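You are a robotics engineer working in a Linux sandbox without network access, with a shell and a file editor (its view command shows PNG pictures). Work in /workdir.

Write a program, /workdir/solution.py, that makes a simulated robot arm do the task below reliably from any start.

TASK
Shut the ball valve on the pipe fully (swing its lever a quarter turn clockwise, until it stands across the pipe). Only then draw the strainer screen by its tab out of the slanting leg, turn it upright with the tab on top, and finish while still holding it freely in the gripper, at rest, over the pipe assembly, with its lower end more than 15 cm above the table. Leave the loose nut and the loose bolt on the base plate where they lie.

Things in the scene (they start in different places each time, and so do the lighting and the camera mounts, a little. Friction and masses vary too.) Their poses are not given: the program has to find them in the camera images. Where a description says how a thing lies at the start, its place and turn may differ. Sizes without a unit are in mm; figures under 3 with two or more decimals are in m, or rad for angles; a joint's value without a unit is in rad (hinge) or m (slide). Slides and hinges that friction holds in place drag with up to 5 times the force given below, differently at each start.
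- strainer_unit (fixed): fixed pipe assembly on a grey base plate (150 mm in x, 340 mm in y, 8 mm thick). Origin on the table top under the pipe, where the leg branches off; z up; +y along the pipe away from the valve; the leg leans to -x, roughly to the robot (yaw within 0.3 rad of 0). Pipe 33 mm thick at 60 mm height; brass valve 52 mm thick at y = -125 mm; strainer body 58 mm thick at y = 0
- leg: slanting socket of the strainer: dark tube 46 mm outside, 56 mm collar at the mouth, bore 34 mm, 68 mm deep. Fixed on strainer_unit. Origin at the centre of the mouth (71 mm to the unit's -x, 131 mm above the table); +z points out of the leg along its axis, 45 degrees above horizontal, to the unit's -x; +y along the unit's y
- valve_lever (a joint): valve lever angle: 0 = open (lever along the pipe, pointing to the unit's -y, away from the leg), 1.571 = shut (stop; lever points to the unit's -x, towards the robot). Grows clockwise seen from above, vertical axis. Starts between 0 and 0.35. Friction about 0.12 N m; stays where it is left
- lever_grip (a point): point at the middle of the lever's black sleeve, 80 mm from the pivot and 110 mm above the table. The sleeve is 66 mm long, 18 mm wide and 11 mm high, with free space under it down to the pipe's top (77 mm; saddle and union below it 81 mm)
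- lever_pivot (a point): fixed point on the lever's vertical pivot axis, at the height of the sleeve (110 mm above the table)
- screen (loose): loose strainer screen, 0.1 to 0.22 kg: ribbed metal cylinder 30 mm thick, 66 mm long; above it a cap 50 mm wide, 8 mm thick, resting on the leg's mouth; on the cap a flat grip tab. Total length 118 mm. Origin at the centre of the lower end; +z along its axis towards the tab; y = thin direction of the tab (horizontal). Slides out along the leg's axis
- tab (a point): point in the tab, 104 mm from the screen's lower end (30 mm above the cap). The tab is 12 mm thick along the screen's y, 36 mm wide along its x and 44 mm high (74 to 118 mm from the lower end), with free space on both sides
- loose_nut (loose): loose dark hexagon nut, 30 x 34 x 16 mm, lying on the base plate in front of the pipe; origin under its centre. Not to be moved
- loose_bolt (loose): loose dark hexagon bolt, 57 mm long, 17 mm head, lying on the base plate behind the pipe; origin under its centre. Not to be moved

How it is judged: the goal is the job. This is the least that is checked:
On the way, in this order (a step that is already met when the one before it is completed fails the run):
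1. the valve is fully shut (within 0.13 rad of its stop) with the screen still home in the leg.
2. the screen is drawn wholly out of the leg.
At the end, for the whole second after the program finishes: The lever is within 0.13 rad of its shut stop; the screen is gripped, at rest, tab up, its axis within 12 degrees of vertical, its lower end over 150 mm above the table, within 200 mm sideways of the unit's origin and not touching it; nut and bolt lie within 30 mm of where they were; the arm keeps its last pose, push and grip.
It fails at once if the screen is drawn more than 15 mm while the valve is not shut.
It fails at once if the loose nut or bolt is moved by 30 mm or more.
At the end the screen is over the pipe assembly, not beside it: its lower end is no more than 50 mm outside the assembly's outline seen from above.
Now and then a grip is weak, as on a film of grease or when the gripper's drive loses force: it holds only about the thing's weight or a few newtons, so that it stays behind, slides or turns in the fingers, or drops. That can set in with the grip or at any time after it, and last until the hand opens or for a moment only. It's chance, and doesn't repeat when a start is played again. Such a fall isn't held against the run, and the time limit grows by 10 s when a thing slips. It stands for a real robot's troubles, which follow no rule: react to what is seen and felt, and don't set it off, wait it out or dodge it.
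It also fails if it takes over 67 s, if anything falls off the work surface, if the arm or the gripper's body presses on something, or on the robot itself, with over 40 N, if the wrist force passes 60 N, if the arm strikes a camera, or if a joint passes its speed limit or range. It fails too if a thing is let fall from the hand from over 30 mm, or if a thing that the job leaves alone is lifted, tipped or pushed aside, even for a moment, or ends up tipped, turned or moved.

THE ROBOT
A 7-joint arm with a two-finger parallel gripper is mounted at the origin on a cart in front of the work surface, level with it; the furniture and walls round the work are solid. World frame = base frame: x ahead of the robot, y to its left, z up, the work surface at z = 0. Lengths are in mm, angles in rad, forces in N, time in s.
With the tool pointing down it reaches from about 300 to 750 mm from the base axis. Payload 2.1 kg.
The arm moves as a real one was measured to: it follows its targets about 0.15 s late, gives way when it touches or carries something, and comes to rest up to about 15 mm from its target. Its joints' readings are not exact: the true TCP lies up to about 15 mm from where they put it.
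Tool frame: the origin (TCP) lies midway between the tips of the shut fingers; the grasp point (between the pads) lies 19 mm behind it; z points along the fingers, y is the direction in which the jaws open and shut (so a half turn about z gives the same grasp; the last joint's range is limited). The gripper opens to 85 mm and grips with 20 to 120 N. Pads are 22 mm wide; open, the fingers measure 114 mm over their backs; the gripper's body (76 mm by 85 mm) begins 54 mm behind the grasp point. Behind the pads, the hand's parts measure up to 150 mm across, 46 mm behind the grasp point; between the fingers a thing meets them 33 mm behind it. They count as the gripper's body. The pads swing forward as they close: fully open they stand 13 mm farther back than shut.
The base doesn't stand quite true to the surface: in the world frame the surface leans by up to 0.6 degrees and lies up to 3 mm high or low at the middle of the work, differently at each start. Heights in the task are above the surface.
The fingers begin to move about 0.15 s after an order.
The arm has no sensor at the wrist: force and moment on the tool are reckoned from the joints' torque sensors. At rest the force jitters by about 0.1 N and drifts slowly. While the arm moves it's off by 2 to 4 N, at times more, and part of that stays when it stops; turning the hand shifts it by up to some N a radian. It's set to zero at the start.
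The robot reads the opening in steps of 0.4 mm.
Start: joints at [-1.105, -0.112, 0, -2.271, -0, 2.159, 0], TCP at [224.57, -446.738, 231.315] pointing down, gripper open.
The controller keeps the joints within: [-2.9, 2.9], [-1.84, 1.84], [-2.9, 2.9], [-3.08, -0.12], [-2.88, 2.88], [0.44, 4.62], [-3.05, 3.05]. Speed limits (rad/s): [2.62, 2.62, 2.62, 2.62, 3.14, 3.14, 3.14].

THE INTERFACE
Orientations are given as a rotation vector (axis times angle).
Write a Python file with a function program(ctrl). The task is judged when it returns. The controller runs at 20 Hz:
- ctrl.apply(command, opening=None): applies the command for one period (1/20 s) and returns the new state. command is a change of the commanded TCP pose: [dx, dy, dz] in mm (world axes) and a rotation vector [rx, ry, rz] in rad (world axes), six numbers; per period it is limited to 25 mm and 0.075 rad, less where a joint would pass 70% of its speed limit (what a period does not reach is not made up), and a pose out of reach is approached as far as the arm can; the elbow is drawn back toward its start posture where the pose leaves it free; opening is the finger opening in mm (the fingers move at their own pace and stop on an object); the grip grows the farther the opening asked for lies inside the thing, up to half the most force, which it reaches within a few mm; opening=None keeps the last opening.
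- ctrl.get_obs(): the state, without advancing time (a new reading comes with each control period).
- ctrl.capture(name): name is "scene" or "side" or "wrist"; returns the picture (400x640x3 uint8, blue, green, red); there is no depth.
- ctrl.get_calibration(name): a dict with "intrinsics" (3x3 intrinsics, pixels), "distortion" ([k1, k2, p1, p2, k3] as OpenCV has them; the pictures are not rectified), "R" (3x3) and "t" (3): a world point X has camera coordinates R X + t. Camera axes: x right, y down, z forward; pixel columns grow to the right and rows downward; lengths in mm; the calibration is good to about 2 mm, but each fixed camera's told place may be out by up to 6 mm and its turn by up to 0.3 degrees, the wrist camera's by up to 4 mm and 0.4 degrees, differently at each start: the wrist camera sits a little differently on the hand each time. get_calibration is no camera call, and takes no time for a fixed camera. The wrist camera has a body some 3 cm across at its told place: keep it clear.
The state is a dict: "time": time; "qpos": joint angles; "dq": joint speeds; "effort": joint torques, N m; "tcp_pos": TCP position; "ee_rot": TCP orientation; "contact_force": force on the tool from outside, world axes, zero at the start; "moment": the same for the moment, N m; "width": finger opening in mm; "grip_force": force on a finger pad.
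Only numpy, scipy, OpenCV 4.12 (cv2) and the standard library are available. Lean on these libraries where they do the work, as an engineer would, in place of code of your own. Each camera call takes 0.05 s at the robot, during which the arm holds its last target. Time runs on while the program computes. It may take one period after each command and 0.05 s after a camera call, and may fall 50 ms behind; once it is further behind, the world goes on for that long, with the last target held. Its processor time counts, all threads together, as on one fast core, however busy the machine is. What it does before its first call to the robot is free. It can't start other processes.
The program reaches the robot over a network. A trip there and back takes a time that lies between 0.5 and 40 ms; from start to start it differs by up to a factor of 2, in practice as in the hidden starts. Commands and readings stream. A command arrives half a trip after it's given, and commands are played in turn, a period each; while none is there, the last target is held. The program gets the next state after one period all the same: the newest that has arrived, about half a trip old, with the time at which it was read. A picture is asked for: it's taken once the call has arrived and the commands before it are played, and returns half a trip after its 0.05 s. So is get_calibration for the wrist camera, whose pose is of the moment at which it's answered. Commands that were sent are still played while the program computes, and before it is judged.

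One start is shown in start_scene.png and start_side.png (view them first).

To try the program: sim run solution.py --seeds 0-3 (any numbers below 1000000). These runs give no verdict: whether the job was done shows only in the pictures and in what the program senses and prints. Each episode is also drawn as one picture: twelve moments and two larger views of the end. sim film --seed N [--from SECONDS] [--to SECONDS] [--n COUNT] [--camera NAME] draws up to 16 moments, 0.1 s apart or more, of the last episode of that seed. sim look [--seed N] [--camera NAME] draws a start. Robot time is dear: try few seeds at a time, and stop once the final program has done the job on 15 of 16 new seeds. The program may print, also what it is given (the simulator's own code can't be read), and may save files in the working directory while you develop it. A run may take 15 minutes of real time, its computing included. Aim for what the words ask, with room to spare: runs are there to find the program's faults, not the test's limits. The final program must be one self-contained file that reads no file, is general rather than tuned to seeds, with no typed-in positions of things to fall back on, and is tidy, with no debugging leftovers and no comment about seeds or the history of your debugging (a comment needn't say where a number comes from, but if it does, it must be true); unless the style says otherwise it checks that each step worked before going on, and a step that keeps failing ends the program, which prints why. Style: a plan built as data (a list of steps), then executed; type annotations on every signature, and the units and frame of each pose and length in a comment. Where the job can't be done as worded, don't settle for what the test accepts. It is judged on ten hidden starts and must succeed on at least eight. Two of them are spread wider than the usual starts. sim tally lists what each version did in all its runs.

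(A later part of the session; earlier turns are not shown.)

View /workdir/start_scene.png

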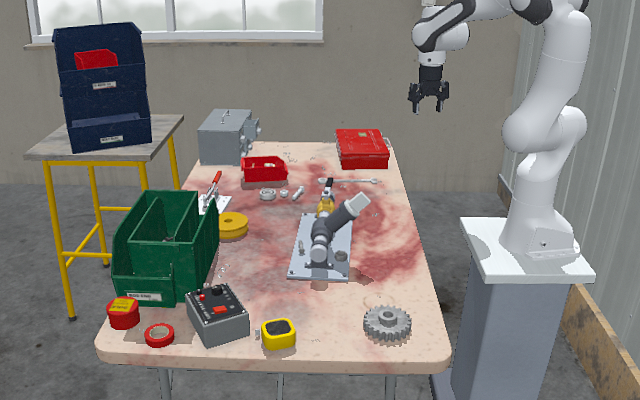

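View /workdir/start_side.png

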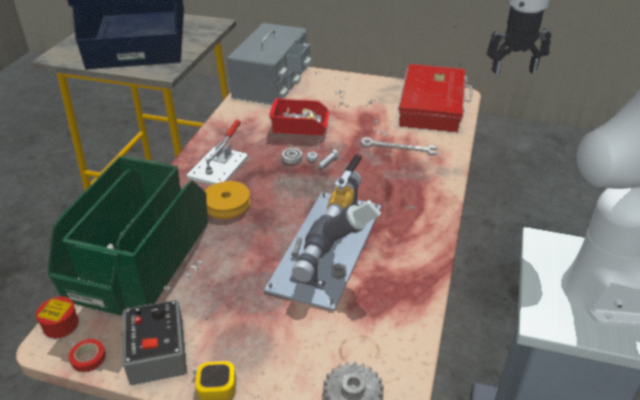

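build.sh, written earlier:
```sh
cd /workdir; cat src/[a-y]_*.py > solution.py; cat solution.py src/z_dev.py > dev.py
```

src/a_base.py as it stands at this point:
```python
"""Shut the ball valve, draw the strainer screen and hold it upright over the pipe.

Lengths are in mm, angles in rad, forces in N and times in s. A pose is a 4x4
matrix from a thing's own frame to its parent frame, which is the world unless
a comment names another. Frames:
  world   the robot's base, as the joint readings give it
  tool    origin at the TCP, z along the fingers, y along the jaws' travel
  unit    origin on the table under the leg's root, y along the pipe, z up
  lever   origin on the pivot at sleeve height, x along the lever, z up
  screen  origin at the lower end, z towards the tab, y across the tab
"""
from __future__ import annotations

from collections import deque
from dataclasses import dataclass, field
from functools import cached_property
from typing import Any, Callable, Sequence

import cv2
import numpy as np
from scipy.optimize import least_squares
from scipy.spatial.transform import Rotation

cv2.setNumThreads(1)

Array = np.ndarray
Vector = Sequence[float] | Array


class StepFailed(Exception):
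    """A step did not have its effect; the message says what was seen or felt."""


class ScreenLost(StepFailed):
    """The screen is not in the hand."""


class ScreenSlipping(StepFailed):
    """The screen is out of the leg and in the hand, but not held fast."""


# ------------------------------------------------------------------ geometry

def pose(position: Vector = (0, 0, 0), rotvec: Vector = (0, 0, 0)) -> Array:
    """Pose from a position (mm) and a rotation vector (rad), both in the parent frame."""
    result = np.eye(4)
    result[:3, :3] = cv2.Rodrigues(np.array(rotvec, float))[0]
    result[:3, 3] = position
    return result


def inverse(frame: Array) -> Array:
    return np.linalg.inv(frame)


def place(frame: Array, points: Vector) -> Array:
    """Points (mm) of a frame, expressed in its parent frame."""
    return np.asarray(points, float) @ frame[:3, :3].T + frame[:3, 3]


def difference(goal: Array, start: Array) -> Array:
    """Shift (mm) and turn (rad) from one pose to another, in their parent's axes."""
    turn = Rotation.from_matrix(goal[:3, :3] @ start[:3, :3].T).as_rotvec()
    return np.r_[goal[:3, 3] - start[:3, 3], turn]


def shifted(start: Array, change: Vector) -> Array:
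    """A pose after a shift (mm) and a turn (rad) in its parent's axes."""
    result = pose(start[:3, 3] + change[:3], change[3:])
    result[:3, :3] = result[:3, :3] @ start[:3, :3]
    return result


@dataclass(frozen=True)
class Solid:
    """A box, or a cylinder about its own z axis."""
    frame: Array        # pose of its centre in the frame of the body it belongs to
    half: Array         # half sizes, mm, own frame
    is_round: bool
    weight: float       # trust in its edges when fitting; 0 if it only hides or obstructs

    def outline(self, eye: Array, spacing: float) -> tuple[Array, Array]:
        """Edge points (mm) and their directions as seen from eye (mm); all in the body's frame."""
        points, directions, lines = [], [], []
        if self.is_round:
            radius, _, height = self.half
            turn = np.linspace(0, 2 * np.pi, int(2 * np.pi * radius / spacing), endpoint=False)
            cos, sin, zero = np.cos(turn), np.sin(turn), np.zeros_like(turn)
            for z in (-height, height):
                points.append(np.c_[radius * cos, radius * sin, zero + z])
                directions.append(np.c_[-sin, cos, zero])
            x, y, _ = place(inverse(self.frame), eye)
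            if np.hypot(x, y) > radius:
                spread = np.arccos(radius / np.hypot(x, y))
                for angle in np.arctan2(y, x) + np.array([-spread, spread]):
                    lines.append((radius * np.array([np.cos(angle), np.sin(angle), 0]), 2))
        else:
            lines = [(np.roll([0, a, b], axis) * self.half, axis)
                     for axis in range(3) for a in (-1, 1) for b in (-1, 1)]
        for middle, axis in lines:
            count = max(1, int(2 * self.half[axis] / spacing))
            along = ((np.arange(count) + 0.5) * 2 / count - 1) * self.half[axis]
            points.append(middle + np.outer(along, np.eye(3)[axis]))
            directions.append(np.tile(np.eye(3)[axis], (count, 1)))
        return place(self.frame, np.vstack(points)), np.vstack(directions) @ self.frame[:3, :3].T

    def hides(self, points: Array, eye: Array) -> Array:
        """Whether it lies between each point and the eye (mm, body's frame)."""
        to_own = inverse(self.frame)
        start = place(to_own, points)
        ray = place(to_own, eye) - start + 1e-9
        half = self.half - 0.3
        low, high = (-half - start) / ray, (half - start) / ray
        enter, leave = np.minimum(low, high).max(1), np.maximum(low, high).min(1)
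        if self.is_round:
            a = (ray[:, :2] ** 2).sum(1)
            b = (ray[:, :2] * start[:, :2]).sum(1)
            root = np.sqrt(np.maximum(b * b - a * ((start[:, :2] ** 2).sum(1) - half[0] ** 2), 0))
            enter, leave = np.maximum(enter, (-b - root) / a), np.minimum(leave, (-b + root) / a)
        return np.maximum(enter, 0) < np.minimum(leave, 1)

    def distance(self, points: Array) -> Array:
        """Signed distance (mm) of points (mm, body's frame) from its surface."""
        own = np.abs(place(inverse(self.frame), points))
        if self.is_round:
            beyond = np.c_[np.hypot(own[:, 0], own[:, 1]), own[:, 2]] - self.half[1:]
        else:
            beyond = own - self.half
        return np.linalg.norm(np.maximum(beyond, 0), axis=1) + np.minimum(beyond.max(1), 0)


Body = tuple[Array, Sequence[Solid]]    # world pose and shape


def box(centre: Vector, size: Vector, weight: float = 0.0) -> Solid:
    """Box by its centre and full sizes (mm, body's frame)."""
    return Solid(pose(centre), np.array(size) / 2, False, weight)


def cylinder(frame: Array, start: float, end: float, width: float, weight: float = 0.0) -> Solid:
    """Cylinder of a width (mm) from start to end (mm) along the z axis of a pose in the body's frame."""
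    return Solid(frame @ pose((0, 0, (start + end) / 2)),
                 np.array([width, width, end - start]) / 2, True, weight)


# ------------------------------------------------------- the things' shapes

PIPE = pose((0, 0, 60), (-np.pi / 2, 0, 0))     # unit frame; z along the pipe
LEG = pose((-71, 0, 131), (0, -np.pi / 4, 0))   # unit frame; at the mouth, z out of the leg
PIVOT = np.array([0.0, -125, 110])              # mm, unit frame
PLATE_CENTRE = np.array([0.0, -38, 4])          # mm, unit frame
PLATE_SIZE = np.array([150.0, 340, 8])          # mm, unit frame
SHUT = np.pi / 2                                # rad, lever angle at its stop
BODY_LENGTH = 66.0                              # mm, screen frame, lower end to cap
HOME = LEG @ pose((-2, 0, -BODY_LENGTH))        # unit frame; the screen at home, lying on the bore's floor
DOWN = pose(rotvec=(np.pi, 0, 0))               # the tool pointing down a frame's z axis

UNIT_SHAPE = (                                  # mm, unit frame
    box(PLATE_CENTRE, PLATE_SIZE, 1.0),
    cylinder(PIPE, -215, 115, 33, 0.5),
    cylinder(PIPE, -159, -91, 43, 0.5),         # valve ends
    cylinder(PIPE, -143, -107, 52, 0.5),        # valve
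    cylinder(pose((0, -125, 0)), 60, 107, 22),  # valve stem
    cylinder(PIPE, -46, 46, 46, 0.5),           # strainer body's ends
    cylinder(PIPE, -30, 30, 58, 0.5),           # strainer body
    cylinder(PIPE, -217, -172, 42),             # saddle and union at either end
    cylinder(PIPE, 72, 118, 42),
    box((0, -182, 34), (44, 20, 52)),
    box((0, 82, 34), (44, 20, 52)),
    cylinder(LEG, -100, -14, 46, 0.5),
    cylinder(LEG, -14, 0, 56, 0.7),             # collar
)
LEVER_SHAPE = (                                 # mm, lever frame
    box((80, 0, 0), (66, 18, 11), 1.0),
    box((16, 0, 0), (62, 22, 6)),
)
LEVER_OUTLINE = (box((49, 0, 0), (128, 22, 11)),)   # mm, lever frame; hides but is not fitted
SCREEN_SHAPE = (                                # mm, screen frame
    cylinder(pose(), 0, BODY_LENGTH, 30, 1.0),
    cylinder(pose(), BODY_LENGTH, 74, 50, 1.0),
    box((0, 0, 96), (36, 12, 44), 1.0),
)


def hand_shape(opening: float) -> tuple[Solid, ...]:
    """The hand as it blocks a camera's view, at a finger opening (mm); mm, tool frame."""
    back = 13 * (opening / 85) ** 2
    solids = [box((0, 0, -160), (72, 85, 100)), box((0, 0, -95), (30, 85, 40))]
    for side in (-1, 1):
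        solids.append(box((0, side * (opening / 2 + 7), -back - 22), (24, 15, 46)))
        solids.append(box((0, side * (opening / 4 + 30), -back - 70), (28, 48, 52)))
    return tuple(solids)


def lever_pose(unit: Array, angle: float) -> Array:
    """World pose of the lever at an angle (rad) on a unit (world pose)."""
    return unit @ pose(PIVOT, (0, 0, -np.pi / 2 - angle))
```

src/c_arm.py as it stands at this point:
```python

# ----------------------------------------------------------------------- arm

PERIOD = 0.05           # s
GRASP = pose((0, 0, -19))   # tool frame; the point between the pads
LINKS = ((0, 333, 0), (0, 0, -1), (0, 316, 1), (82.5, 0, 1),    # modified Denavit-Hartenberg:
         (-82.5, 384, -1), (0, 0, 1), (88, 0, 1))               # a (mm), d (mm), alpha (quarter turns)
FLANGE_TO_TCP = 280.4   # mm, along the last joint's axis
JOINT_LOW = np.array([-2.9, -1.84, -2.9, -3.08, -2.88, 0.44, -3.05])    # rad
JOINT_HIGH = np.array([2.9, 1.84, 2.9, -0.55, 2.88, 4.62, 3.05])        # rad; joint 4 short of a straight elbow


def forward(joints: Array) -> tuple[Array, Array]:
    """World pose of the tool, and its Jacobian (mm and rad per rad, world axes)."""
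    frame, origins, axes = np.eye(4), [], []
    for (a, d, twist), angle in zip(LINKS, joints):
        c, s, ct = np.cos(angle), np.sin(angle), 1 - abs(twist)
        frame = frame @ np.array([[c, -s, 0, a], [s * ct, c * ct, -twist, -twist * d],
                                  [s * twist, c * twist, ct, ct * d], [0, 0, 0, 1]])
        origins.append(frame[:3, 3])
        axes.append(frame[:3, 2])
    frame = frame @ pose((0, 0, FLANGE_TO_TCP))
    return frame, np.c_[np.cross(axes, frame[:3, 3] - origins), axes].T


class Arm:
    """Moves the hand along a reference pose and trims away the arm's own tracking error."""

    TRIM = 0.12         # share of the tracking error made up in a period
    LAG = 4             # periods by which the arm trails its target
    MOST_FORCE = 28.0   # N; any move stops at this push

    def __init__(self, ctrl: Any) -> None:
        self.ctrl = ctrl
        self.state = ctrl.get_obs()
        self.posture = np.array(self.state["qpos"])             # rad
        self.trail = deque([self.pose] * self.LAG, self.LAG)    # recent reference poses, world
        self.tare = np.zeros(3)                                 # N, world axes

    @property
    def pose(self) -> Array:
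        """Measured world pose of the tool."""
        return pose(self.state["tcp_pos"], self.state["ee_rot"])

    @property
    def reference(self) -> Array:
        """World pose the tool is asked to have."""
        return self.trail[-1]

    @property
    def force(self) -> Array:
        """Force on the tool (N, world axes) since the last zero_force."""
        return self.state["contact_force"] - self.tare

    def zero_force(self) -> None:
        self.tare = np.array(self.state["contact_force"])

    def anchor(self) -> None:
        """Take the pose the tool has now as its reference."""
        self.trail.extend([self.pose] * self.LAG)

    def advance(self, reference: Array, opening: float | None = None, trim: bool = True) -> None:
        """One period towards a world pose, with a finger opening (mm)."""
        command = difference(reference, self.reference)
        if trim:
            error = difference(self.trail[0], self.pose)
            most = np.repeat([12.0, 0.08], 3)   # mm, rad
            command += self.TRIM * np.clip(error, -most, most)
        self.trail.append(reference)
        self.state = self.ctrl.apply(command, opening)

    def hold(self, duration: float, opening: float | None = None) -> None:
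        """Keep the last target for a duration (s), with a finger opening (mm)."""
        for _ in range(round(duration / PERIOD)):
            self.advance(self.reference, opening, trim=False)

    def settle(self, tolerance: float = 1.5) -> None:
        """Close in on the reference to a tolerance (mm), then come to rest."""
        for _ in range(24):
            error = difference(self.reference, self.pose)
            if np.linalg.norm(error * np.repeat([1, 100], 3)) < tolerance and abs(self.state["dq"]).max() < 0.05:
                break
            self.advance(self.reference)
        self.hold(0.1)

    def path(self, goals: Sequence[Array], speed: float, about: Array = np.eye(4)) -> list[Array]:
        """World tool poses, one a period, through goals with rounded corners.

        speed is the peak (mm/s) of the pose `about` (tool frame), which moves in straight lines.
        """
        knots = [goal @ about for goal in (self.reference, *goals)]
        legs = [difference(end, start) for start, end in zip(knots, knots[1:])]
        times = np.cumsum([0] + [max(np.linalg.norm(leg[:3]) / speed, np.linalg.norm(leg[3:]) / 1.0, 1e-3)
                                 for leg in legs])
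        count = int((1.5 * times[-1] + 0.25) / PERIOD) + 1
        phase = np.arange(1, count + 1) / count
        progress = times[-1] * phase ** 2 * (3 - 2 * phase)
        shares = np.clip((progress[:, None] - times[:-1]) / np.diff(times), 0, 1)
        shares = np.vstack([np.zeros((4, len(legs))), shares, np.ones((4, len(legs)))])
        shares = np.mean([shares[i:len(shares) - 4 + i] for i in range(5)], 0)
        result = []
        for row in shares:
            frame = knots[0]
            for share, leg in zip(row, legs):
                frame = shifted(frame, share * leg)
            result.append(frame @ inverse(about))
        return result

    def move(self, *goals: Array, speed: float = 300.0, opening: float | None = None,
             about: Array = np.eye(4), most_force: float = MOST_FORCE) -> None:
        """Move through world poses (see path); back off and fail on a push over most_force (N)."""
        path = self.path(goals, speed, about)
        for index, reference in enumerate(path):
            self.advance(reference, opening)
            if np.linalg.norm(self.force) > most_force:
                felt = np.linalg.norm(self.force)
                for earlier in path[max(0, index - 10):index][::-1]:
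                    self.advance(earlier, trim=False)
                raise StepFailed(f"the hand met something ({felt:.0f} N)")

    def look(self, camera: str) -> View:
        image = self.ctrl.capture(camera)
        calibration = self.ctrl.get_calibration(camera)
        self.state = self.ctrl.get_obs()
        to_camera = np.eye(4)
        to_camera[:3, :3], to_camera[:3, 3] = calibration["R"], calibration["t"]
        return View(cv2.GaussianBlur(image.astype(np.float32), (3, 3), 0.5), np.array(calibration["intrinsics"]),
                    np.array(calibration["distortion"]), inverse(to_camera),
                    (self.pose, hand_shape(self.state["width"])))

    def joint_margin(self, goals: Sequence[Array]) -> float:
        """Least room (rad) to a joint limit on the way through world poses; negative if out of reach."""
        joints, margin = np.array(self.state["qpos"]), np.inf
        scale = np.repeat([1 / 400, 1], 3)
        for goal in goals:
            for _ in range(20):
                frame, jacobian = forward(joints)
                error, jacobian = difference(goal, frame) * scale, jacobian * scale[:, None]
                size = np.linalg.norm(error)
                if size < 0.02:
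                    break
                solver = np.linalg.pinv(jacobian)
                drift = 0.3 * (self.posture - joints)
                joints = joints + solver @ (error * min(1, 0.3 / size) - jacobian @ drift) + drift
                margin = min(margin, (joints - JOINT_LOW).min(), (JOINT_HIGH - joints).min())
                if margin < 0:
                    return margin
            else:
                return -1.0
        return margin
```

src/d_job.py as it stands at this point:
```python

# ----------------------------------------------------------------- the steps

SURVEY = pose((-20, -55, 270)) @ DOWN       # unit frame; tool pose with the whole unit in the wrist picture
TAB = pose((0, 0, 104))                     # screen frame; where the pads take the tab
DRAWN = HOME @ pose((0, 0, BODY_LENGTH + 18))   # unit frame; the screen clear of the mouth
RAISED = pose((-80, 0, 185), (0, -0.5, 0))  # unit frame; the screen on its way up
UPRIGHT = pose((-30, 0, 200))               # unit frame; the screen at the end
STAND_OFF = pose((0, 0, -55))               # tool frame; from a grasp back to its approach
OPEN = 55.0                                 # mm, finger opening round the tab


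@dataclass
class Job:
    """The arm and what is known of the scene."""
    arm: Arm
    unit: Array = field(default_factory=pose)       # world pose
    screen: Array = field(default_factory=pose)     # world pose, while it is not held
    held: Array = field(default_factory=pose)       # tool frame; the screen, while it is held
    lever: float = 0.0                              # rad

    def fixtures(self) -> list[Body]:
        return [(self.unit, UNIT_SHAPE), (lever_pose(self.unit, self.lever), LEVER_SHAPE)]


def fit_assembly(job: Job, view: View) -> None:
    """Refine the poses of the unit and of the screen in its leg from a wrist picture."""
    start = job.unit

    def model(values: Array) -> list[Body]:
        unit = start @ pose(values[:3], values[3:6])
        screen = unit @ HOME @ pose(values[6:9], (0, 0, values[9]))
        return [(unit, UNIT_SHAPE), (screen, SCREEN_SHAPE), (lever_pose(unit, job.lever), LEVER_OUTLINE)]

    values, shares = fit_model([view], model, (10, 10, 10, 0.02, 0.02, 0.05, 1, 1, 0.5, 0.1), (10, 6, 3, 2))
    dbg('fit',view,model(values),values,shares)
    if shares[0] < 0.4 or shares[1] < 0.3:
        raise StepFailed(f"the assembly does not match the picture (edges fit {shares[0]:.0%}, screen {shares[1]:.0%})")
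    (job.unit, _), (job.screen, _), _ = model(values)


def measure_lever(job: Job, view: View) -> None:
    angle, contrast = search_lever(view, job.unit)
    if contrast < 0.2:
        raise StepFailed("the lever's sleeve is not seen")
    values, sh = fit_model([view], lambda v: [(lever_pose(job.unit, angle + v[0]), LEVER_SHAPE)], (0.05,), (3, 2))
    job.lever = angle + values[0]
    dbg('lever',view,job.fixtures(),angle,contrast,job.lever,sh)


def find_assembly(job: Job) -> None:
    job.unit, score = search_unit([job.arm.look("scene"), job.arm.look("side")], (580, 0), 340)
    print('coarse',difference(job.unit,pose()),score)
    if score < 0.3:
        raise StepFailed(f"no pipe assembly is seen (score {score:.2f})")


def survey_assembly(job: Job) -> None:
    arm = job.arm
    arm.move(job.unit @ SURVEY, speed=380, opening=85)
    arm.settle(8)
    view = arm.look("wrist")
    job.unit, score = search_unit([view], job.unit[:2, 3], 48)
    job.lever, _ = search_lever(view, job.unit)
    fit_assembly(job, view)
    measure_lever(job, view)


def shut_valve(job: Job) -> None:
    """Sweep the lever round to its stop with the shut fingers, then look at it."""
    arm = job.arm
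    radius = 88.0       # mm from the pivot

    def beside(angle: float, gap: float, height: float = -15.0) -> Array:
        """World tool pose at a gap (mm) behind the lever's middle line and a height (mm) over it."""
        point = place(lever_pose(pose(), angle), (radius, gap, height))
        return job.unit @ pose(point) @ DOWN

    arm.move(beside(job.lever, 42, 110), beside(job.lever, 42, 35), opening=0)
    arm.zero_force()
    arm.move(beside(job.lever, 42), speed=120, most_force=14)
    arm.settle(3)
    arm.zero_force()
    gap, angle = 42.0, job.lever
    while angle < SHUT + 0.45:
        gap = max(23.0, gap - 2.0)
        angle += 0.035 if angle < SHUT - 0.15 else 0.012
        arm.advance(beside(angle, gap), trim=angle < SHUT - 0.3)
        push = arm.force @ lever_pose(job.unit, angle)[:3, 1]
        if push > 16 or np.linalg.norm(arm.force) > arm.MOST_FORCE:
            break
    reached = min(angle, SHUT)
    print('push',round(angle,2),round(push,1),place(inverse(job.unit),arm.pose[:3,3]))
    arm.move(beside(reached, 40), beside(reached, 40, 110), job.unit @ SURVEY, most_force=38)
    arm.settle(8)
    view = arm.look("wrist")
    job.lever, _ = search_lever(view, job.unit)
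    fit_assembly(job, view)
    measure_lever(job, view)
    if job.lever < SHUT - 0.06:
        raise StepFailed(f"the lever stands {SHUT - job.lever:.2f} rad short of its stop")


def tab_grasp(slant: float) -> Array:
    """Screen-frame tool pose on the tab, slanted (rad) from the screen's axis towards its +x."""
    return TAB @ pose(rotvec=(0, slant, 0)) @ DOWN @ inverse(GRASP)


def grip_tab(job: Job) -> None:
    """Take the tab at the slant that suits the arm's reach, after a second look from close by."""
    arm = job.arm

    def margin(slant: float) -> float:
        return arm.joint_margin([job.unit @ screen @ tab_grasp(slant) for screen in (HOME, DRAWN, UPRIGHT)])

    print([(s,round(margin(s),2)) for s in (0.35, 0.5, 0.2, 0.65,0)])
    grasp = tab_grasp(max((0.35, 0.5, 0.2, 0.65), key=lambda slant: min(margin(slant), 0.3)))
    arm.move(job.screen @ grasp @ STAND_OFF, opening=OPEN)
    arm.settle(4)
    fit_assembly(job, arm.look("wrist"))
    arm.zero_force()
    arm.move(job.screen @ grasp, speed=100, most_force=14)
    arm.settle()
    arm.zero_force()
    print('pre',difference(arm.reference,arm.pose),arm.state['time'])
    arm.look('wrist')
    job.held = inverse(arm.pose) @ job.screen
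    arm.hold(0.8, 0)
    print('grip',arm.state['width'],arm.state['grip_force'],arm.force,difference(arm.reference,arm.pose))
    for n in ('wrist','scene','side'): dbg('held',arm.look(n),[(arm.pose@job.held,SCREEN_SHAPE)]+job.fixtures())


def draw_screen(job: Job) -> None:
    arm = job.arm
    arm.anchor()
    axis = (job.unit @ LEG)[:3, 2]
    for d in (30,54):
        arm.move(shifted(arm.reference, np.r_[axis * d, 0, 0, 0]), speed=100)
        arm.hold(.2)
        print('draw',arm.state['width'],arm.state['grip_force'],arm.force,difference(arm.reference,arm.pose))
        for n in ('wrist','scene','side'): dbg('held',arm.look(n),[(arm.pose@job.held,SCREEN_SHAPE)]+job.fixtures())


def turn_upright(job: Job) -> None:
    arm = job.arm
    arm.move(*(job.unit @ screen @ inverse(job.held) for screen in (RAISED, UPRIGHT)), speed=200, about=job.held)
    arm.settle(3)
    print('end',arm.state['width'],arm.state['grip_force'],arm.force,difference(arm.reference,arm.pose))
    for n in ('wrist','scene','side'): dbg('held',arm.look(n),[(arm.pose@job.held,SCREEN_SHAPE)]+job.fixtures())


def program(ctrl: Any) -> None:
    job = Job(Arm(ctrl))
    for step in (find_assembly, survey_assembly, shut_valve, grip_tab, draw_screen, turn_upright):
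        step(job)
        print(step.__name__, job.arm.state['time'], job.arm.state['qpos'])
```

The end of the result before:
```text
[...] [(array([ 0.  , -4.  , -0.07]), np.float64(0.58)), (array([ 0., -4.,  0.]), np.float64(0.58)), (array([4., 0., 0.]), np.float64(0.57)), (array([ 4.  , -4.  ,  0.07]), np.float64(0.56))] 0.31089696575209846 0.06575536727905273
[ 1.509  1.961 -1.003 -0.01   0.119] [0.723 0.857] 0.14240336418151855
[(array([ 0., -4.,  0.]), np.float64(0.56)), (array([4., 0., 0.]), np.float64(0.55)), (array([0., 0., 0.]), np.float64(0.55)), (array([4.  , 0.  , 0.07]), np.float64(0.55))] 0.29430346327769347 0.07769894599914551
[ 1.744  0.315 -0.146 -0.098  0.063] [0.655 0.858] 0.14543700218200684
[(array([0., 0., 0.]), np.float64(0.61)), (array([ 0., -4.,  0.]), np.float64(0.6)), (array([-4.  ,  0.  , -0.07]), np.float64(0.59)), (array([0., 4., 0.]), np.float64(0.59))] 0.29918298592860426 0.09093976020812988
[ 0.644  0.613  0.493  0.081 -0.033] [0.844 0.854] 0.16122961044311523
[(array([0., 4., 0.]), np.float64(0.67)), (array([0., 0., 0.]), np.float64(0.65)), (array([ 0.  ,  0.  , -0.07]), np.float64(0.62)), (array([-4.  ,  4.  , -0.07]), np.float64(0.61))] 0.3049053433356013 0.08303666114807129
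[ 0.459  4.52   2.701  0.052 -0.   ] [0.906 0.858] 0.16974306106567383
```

```bash
cd /workdir; python3 - <<'E'
s=open('src/a_base.py').read()
s=s.replace("import dataclass, field","import dataclass, field, replace").replace("from functools","from itertools import product\nfrom functools")
s=s.replace("from itertools import product\nfrom functools import cached_property","from functools import cached_property\nfrom itertools import product")
s=s.replace('''

def hand_shape''','''ASSEMBLED_SHAPE = UNIT_SHAPE + tuple(replace(solid, frame=HOME @ solid.frame) for solid in SCREEN_SHAPE)


def hand_shape''')
open('src/a_base.py','w').write(s)
s=open('src/c_arm.py').read()
a=s.index('    def move(');b=s.index('    def look(')
s=s[:a]+'''    def move(self, *goals: Array, speed: float = 300.0, opening: float | None = None,
             about: Array = np.eye(4), most_force: float = MOST_FORCE,
             watch: Callable[[], None] = lambda: None) -> None:
        """Move through world poses (see path), calling watch each period.

        On a push over most_force (N) it backs off and fails.
        """
        path = [self.reference, *self.path(goals, speed, about)]
        for index, reference in enumerate(path):
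            self.advance(reference, opening)
            watch()
            felt = np.linalg.norm(self.force)
            if felt > most_force:
                for earlier in path[max(0, index - 10):index][::-1]:
                    self.advance(earlier, trim=False)
                raise StepFailed(f"the hand met something ({felt:.0f} N)")

    def set_fingers(self, opening: float) -> None:
        """Order a finger opening (mm) and wait until the fingers have stopped."""
        self.hold(0.3, opening)
        for _ in range(20):
            width = self.state["width"]
            self.hold(0.1)
            if abs(self.state["width"] - width) < 0.5:
                break

'''+s[b:]
open('src/c_arm.py','w').write(s)
E
cat > src/d_job.py <<'E'

# ------------------------------------------------------- knowing the scene

FIXED_CAMERAS = ("scene", "side")
SURVEY = pose((-20, -55, 270)) @ DOWN       # unit frame; tool pose with the whole unit in the wrist picture
TAB = pose((0, 0, 104))                     # screen frame; where the pads take the tab


@dataclass
class Job:
    """The arm and what is known of the scene."""
    arm: Arm
    unit: Array = field(default_factory=pose)       # world pose
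    screen: Array = field(default_factory=pose)     # world pose, while it is not held
    held: Array = field(default_factory=pose)       # tool frame; the screen, while it is held
    lever: float = 0.0                              # rad
    mouth_seen: dict[str, Array] = field(default_factory=dict)  # mm, world; the leg's mouth to each fixed camera
    before: list[View] = field(default_factory=list)            # all cameras, valve shut and screen home

    def fixtures(self) -> list[Body]:
        return [(self.unit, UNIT_SHAPE), (lever_pose(self.unit, self.lever), LEVER_OUTLINE)]

    def fixed_views(self) -> list[View]:
        """Pictures from the fixed cameras, placed to agree with the arm on where the leg is."""
        mouth = place(self.unit, LEG[:3, 3])
        views = [self.arm.look(camera) for camera in FIXED_CAMERAS]
        return [replace(view, camera=pose(mouth - self.mouth_seen[camera]) @ view.camera)
                for view, camera in zip(views, FIXED_CAMERAS)]


def sight_unit(view: View, unit: Array, shape: Sequence[Solid], reach: float) -> Array:
    """World pose of the unit, slid across the picture by up to reach (mm) to where its edges fit best."""
    steps = np.linspace(-reach, reach, 19)
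    candidates = [pose(view.camera[:3, :2] @ step) @ unit for step in product(steps, steps)]
    return candidates[score_poses([view], [(unit, shape)], candidates).argmax()]


def fit_assembly(job: Job, view: View, drawn: float = 0.0) -> None:
    """Refine the poses of the unit and of the screen, drawn (mm) out of its leg, from a wrist picture."""
    start = sight_unit(view, job.unit, UNIT_SHAPE if drawn else ASSEMBLED_SHAPE, 15)

    def model(values: Array) -> list[Body]:
        unit = start @ pose(values[:3], values[3:6])
        screen = unit @ HOME @ pose(values[6:9] + (0, 0, drawn), (0, 0, values[9]))
        return [(unit, UNIT_SHAPE), (screen, SCREEN_SHAPE), (lever_pose(unit, job.lever), LEVER_OUTLINE)]

    values, shares = fit_model([view], model, (10, 10, 10, 0.02, 0.02, 0.05, 1, 1, 0.5, 0.1))
    dbg('fit',view,model(values),values,shares)
    if shares[0] < 0.42 or shares[1] < 0.3:
        raise StepFailed(f"the assembly does not match the picture (unit {shares[0]:.0%}, screen {shares[1]:.0%})")
    (job.unit, _), (job.screen, _), _ = model(values)


def measure_assembly(job: Job) -> View:
    """Measure unit, screen and lever from the survey pose; returns the wrist picture."""
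    job.arm.settle(8)
    view = job.arm.look("wrist")
    job.lever, _ = search_lever(view, job.unit)
    fit_assembly(job, view)
    angle, score = search_lever(view, job.unit)
    if score < 0.2:
        raise StepFailed(f"the lever's sleeve is not seen (score {score:.2f})")
    values, _ = fit_model([view], lambda v: [(lever_pose(job.unit, angle + v[0]), LEVER_SHAPE)], (0.05,), (3, 2))
    job.lever = angle + values[0]
    dbg('lever',view,job.fixtures(),angle,score,job.lever)
    return view


def measure_held(job: Job, most_turn: float) -> tuple[float, float]:
    """Measure the screen in the hand with the fixed cameras, turned by up to most_turn (rad).

    Updates job.held and returns how far it slid (mm) and turned (rad) between the pads.
    """
    views = job.fixed_views()
    tab = job.arm.pose @ job.held @ TAB
    jaws = job.arm.pose[:3, 1]

    def screen_at(slide: Vector, turn: float) -> Array:
        """World pose after a slide (mm, screen's axes) and a turn (rad) about the jaws' axis."""
        return shifted(tab, np.r_[tab[:3, :3] @ slide, jaws * turn]) @ inverse(TAB)

    grid = np.array(list(product(range(-12, 13, 4), [0], range(-32, 9, 4), np.arange(-most_turn, most_turn + 0.01, 0.08))))
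    scores = score_poses(views, [(screen_at((0, 0, 0), 0), SCREEN_SHAPE), *job.fixtures()],
                         [screen_at(row[:3], row[3]) for row in grid])
    best = grid[(scores - 0.0008 * np.linalg.norm(grid * (1, 1, 1, 40), axis=1)).argmax()]

    def model(values: Array) -> list[Body]:
        return [(screen_at((best + values)[:3], (best + values)[3]), SCREEN_SHAPE),
                *((frame, [replace(solid, weight=0) for solid in shape]) for frame, shape in job.fixtures())]

    values, shares = fit_model(views, model, (4, 3, 4, 0.1 * most_turn + 1e-3), (2.5, 2))
    slide, turn = (best + values)[:3] * (1, 0, 1), (best + values)[3]
    for j in (0,1): dbg('held',views[j],model(values))
    print('held',job.arm.state['time'],best,best+values,scores.max(),shares[0],job.arm.state['width'],job.arm.state['grip_force'],job.arm.force)
    job.held = inverse(job.arm.pose) @ screen_at(slide, turn)
    return float(np.linalg.norm(slide)), float(abs(turn))


def feel_grip(job: Job) -> None:
    """Fail if the fingers hold nothing."""
    if job.arm.state["width"] < 8:
        raise ScreenLost("the fingers have shut on nothing")


# ------------------------------------------------------------ the main steps

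FIRST_PULL = 28.0                           # mm along the leg, before the grip is checked
DRAWN = HOME @ pose((0, 0, BODY_LENGTH + 18))   # unit frame; the screen clear of the mouth
RAISED = pose((-92, 0, 185), (0, -0.45, 0))     # unit frame; the screen on its way up
UPRIGHT = pose((-48, 0, 195))               # unit frame; the screen at the end
STAND_OFF = pose((0, 0, -55))               # tool frame; from a grasp back to its approach
OPEN = 55.0                                 # mm, finger opening round the tab
FIRM = 35.0                                 # N on a pad; a sound grip gives more


def find_assembly(job: Job) -> None:
    """Search the arm's workspace with the fixed cameras."""
    views = [job.arm.look(camera) for camera in FIXED_CAMERAS]
    job.unit, score = search_unit(views, centre=(560, 0), reach=340)
    print('coarse',difference(job.unit,pose()),score)
    if score < 0.3:
        raise StepFailed(f"no pipe assembly is seen (score {score:.2f})")


def survey_assembly(job: Job) -> None:
    """Measure the assembly from above with the wrist camera."""
    arm = job.arm
    rise = max(0.0, (job.unit @ SURVEY)[2, 3] - 50 - arm.reference[2, 3])
    arm.move(pose((0, 0, rise)) @ arm.reference, job.unit @ SURVEY, speed=380, opening=85)
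    arm.hold(0.15)
    job.unit, _ = search_unit([arm.look("wrist")], job.unit[:2, 3], reach=48)
    measure_assembly(job)


def shut_valve(job: Job) -> None:
    """Sweep the lever round with the shut fingers until its stop is felt, then look at it."""
    arm = job.arm

    def behind(angle: float, gap: float, height: float = -15.0) -> Array:
        """World tool pose a gap (mm) behind the sleeve's middle line and a height (mm) above it."""
        return job.unit @ pose(place(lever_pose(pose(), angle), (86, gap, height))) @ DOWN

    gap, angle = 42.0, job.lever
    arm.move(behind(angle, gap, 110), behind(angle, gap, 35), opening=0)
    arm.zero_force()
    arm.move(behind(angle, gap), speed=120, most_force=14)
    arm.settle(3)
    arm.zero_force()
    push = 0.0
    while push < 15 and np.linalg.norm(arm.force) < arm.MOST_FORCE and angle < SHUT + 0.5:
        gap = max(20.0, gap - 2.0)
        angle += 0.04 if angle < SHUT - 0.1 else 0.016
        arm.advance(behind(angle, gap), trim=angle < SHUT - 0.3)
        push = arm.force @ lever_pose(job.unit, angle)[:3, 1]
    print('push',round(angle,2),round(push,1),place(inverse(job.unit),arm.pose[:3,3]))
    angle = min(angle, SHUT)
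    arm.move(behind(angle, 40), behind(angle, 40, 110), job.unit @ SURVEY, most_force=38)
    wrist = measure_assembly(job)
    if job.lever < SHUT - 0.06:
        raise StepFailed(f"the lever stands {SHUT - job.lever:.2f} rad short of its stop")
    job.before = [wrist]


def register_cameras(job: Job) -> None:
    """Note where the fixed cameras see the leg, and what the scene looks like."""
    for camera in FIXED_CAMERAS:
        view = job.arm.look(camera)
        start = sight_unit(view, job.unit, ASSEMBLED_SHAPE, 27)

        def model(values: Array) -> list[Body]:
            return [(start @ pose(values[:3], values[3:]), ASSEMBLED_SHAPE)]

        values, shares = fit_model([view], model, (5, 5, 5, 0.015, 0.015, 0.015), (3, 2))
        job.mouth_seen[camera] = place(model(values)[0][0], LEG[:3, 3])
        print('reg',camera,shares,job.mouth_seen[camera]-place(job.unit,LEG[:3,3]))
        if shares[0] < 0.4:
            raise StepFailed(f"the {camera} camera does not show the assembly where it is")
    job.before[1:] = job.fixed_views()


def tab_grasp(slant: float) -> Array:
    """Screen-frame tool pose on the tab, slanted (rad) from the screen's axis towards its +x."""
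    return TAB @ pose(rotvec=(0, slant, 0)) @ DOWN @ inverse(GRASP)


def close_on_tab(job: Job, grasp: Array) -> None:
    """Go in to a screen-frame tool pose on the tab, shut the fingers and feel the grip."""
    arm = job.arm
    arm.zero_force()
    arm.move(job.screen @ grasp, speed=110, most_force=14)
    arm.settle()
    arm.zero_force()
    job.held = inverse(arm.pose) @ job.screen
    arm.set_fingers(0)
    arm.anchor()
    print('grip',arm.state['time'],arm.state['width'],arm.state['grip_force'],arm.force)
    feel_grip(job)
    if arm.state["width"] > 42 or arm.state["grip_force"] < FIRM:
        raise StepFailed(f"poor grip ({arm.state['width']:.0f} mm, {arm.state['grip_force']:.0f} N)")


def grip_tab(job: Job) -> None:
    """Take the tab at a slant that suits the arm's reach, after a second look from close by."""
    arm = job.arm

    def margin(slant: float) -> float:
        goals = [job.unit @ screen @ tab_grasp(slant) for screen in (HOME, DRAWN, UPRIGHT)]
        return min(arm.joint_margin(goals), 0.3)

    slant = max((0.35, 0.5, 0.2, 0.65, 0.78), key=margin)
    print('slant',slant,margin(slant))
    grasp = tab_grasp(slant)
    drawn = (inverse(job.unit @ HOME) @ job.screen)[2, 3]
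    arm.move(job.screen @ grasp @ STAND_OFF, opening=OPEN)
    arm.settle(4)
    fit_assembly(job, arm.look("wrist"), drawn if drawn > 3 else 0.0)
    close_on_tab(job, grasp)


def drawn_length(job: Job) -> float:
    """How far (mm) the held screen is out from its home."""
    return float((inverse(job.unit @ HOME) @ job.arm.pose @ job.held)[2, 3])


def pull(job: Job, length: float, watch: Callable[[], None] = lambda: None) -> None:
    """Move the hand by a length (mm) outwards along the leg."""
    shift = (job.unit @ LEG)[:3, 2] * length
    job.arm.move(pose(shift) @ job.arm.reference, speed=130, most_force=22, watch=watch)
    job.arm.hold(0.15)


def start_screen(job: Job) -> None:
    """Pull a little way, where the leg still catches the screen, and see that it comes along."""
    pull(job, FIRST_PULL, lambda: feel_grip(job))
    slide, _ = measure_held(job, most_turn=0.0)
    if slide > 8 or job.arm.state["grip_force"] < FIRM:
        pull(job, -min(drawn_length(job), FIRST_PULL))
        raise ScreenLost(f"the grip is weak: the tab slid {slide:.0f} mm")


def check_held(job: Job) -> None:
    """Fail if the screen has moved in the fingers since it was last measured, or is held weakly."""
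    feel_grip(job)
    slide, turn = measure_held(job, most_turn=1.2)
    feel_grip(job)
    if slide > 11 or turn > 0.22 or job.arm.state["grip_force"] < FIRM:
        raise ScreenSlipping(f"it slid {slide:.0f} mm and turned {turn:.2f} rad, "
                             f"held with {job.arm.state['grip_force']:.0f} N")


def draw_screen(job: Job) -> None:
    """Pull the screen clear of the mouth."""
    pull(job, BODY_LENGTH + 20 - drawn_length(job), lambda: feel_grip(job))
    check_held(job)
    if drawn_length(job) < BODY_LENGTH + 6:
        raise StepFailed("the screen is not clear of the leg")


def turn_upright(job: Job) -> None:
    """Carry the screen from the mouth to its upright place over the leg."""
    goals = [job.unit @ screen @ inverse(job.held) for screen in (RAISED, UPRIGHT)]
    job.arm.move(*goals, speed=220, about=job.held @ TAB, watch=lambda: feel_grip(job))
    job.arm.settle(5)


def confirm_end(job: Job) -> None:
    check_held(job)
    s = job.arm.pose @ job.held
    print('end', np.arccos(s[2,2]), place(inverse(job.unit), s[:3,3]), job.arm.state['qpos'])

E
cat > src/e_plan.py <<'E'

def program(ctrl: Any) -> None:
    job = Job(Arm(ctrl))
    try:
      for step in (find_assembly, survey_assembly, shut_valve, register_cameras, grip_tab, start_screen, draw_screen, turn_upright, confirm_end):
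        step(job)
        print(step.__name__, job.arm.state['time'])
    except StepFailed as e:
        print('FAILED', repr(e))
        for i in range(4):
            job.arm.hold(.3); measure_held(job,1.2); job.arm.look('wrist')
    job.arm.look('wrist')
    job.arm.hold(1.0,60)
    job.arm.move(job.unit@SURVEY,opening=0);job.arm.settle(8)
    dbg('after',job.arm.look('wrist'),job.fixtures());job.fixed_views()
E
sh build.sh; sim run dev.py --seeds 1-2
```

```text
seed 1: ran (30.4 s, 0.97 s of it while the program computed)
  peaks (forces smoothed over 0.04 s; joint_speed as a share of its limit): {'wrist_N': 20.62, 'joint_speed': 0.68}
  printed:
    coarse [608.   176.     0.     0.     0.     0.28] 0.5814656615257263
    find_assembly 0.15
    fit [-0.078  0.04   1.642 -0.    -0.004  0.009 -0.733  1.041 -0.295 -0.   ] [0.729 0.843 0.   ]
    lever 0.08000000000000004 0.8371645212173462 0.06967763143404959
    survey_assembly 4.05
    push 1.88 15.4 [ -90.959 -138.924   96.051]
    fit [ 1.048 -1.031  0.498 -0.001 -0.    -0.001 -0.784  1.389 -0.277 -0.01 ] [0.764 0.873 0.   ]
    lever 1.5800000000000003 0.7939375638961792 1.573267936855682
    shut_valve 13.9417
    reg scene [0.868] [ -9.744  -0.468 -14.291]
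    reg side [0.765] [-13.243   1.037  -6.881]
    register_cameras 14.525
    slant 0.35 0.3
    fit [-3.293  0.55   3.592  0.004  0.008  0.008 -0.594  1.075 -3.028 -0.025] [0.693 0.836 0.   ]
    grip 20.25 11.219999999999999 62.08589315414429 [-0.59  -0.071 -1.715]
    grip_tab 20.25
    held 21.4083 [ 4.  0.  0. -0.] [ 4.257 -0.314  2.328  0.   ] 0.610786763496193 0.821917808219178 11.219999999999999 62.15547323226929 [ 0.026  1.505 -1.654]
    start_screen 21.4083
    held 22.825 [0. 0. 0. 0.] [ 0.266 -0.191  1.011  0.01 ] 0.6592429361020129 0.8905109489051095 11.219999999999999 62.108856439590454 [-0.198  2.213 -0.892]
    draw_screen 22.825
    turn_upright 25.9583
    held 26.1167 [-4.  0.  4.  0.] [-1.043  3.342  8.474 -0.013] 0.5221683072337315 0.8264462809917356 11.219999999999999 62.11876630783081 [ 3.235  2.876 -4.962]
    end 0.009535542227135025 [-52.481  -0.932 202.652] [ 0.258  0.416  0.015 -1.392 -0.016  1.46  -0.021]
    confirm_end 26.1167
    d/r_c86798f3.pkl
seed 2: ran (30.42 s, 0.97 s of it while the program computed)
  peaks (forces smoothed over 0.04 s; joint_speed as a share of its limit): {'wrist_N': 19.78, 'joint_speed': 0.65}
  printed:
    coarse [680.   140.     0.     0.     0.    -0.24] 0.5728409290313721
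    find_assembly 0.1417
    fit [ 1.304  1.989 -0.399  0.009 -0.025  0.004  0.102  0.201 -0.103  0.001] [0.681 0.781 0.   ]
    lever 0.3400000000000001 0.7058241963386536 0.332569530653473
    survey_assembly 4.05
    push 1.83 15.0 [ -91.187 -145.105   97.897]
    fit [ 0.588 -0.217  1.108 -0.     0.001  0.001  0.057  0.316 -0.169 -0.006] [0.688 0.724 0.   ]
    lever 1.5600000000000003 0.8404195308685303 1.5532546075292333
    shut_valve 13.0583
    reg scene [0.899] [-13.658   3.129 -12.433]
    reg side [0.632] [-3.572  8.655 -8.527]
    register_cameras 13.6333
    slant 0.35 0.3
    fit [-3.039  1.824  5.993  0.011 -0.005 -0.001  1.164  0.041 -0.012  0.033] [0.546 0.868 0.   ]
    grip 19.4417 11.219999999999999 58.71549367904663 [ 1.108  0.224 -1.587]
    grip_tab 19.4417
    held 20.6 [ 0.  0.  0. -0.] [-0.813 -3.934 -3.165 -0.   ] 0.6144796416558488 0.7412935323383084 11.219999999999999 58.709986209869385 [ 0.36  -2.055 -2.55 ]
    start_screen 20.6
    held 22.05 [0. 0. 4. 0.] [ 1.563 -1.97   2.791 -0.027] 0.6464586351272945 0.8053435114503816 11.219999999999999 58.67320954799652 [ 0.634 -2.742 -2.479]
    draw_screen 22.05
    turn_upright 25.1583
    held 25.3167 [ 4.    0.    4.   -0.08] [ 0.473  3.666  5.22  -0.072] 0.6789382870448394 0.8345588235294118 11.219999999999999 65.27858376502991 [ 0.771 -1.788 -3.457]
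    end 0.046905875942162126 [-58.203  -1.029 199.698] [ 0.169  0.566 -0.025 -1.162  0.136  1.467  0.369]
    confirm_end 25.3167
    d/r_c957e0d2.pkl
seed 1 drawn, picture: /workdir/pics/film_9_1.png
seed 2 drawn, picture: /workdir/pics/film_9_2.png
2 run
```

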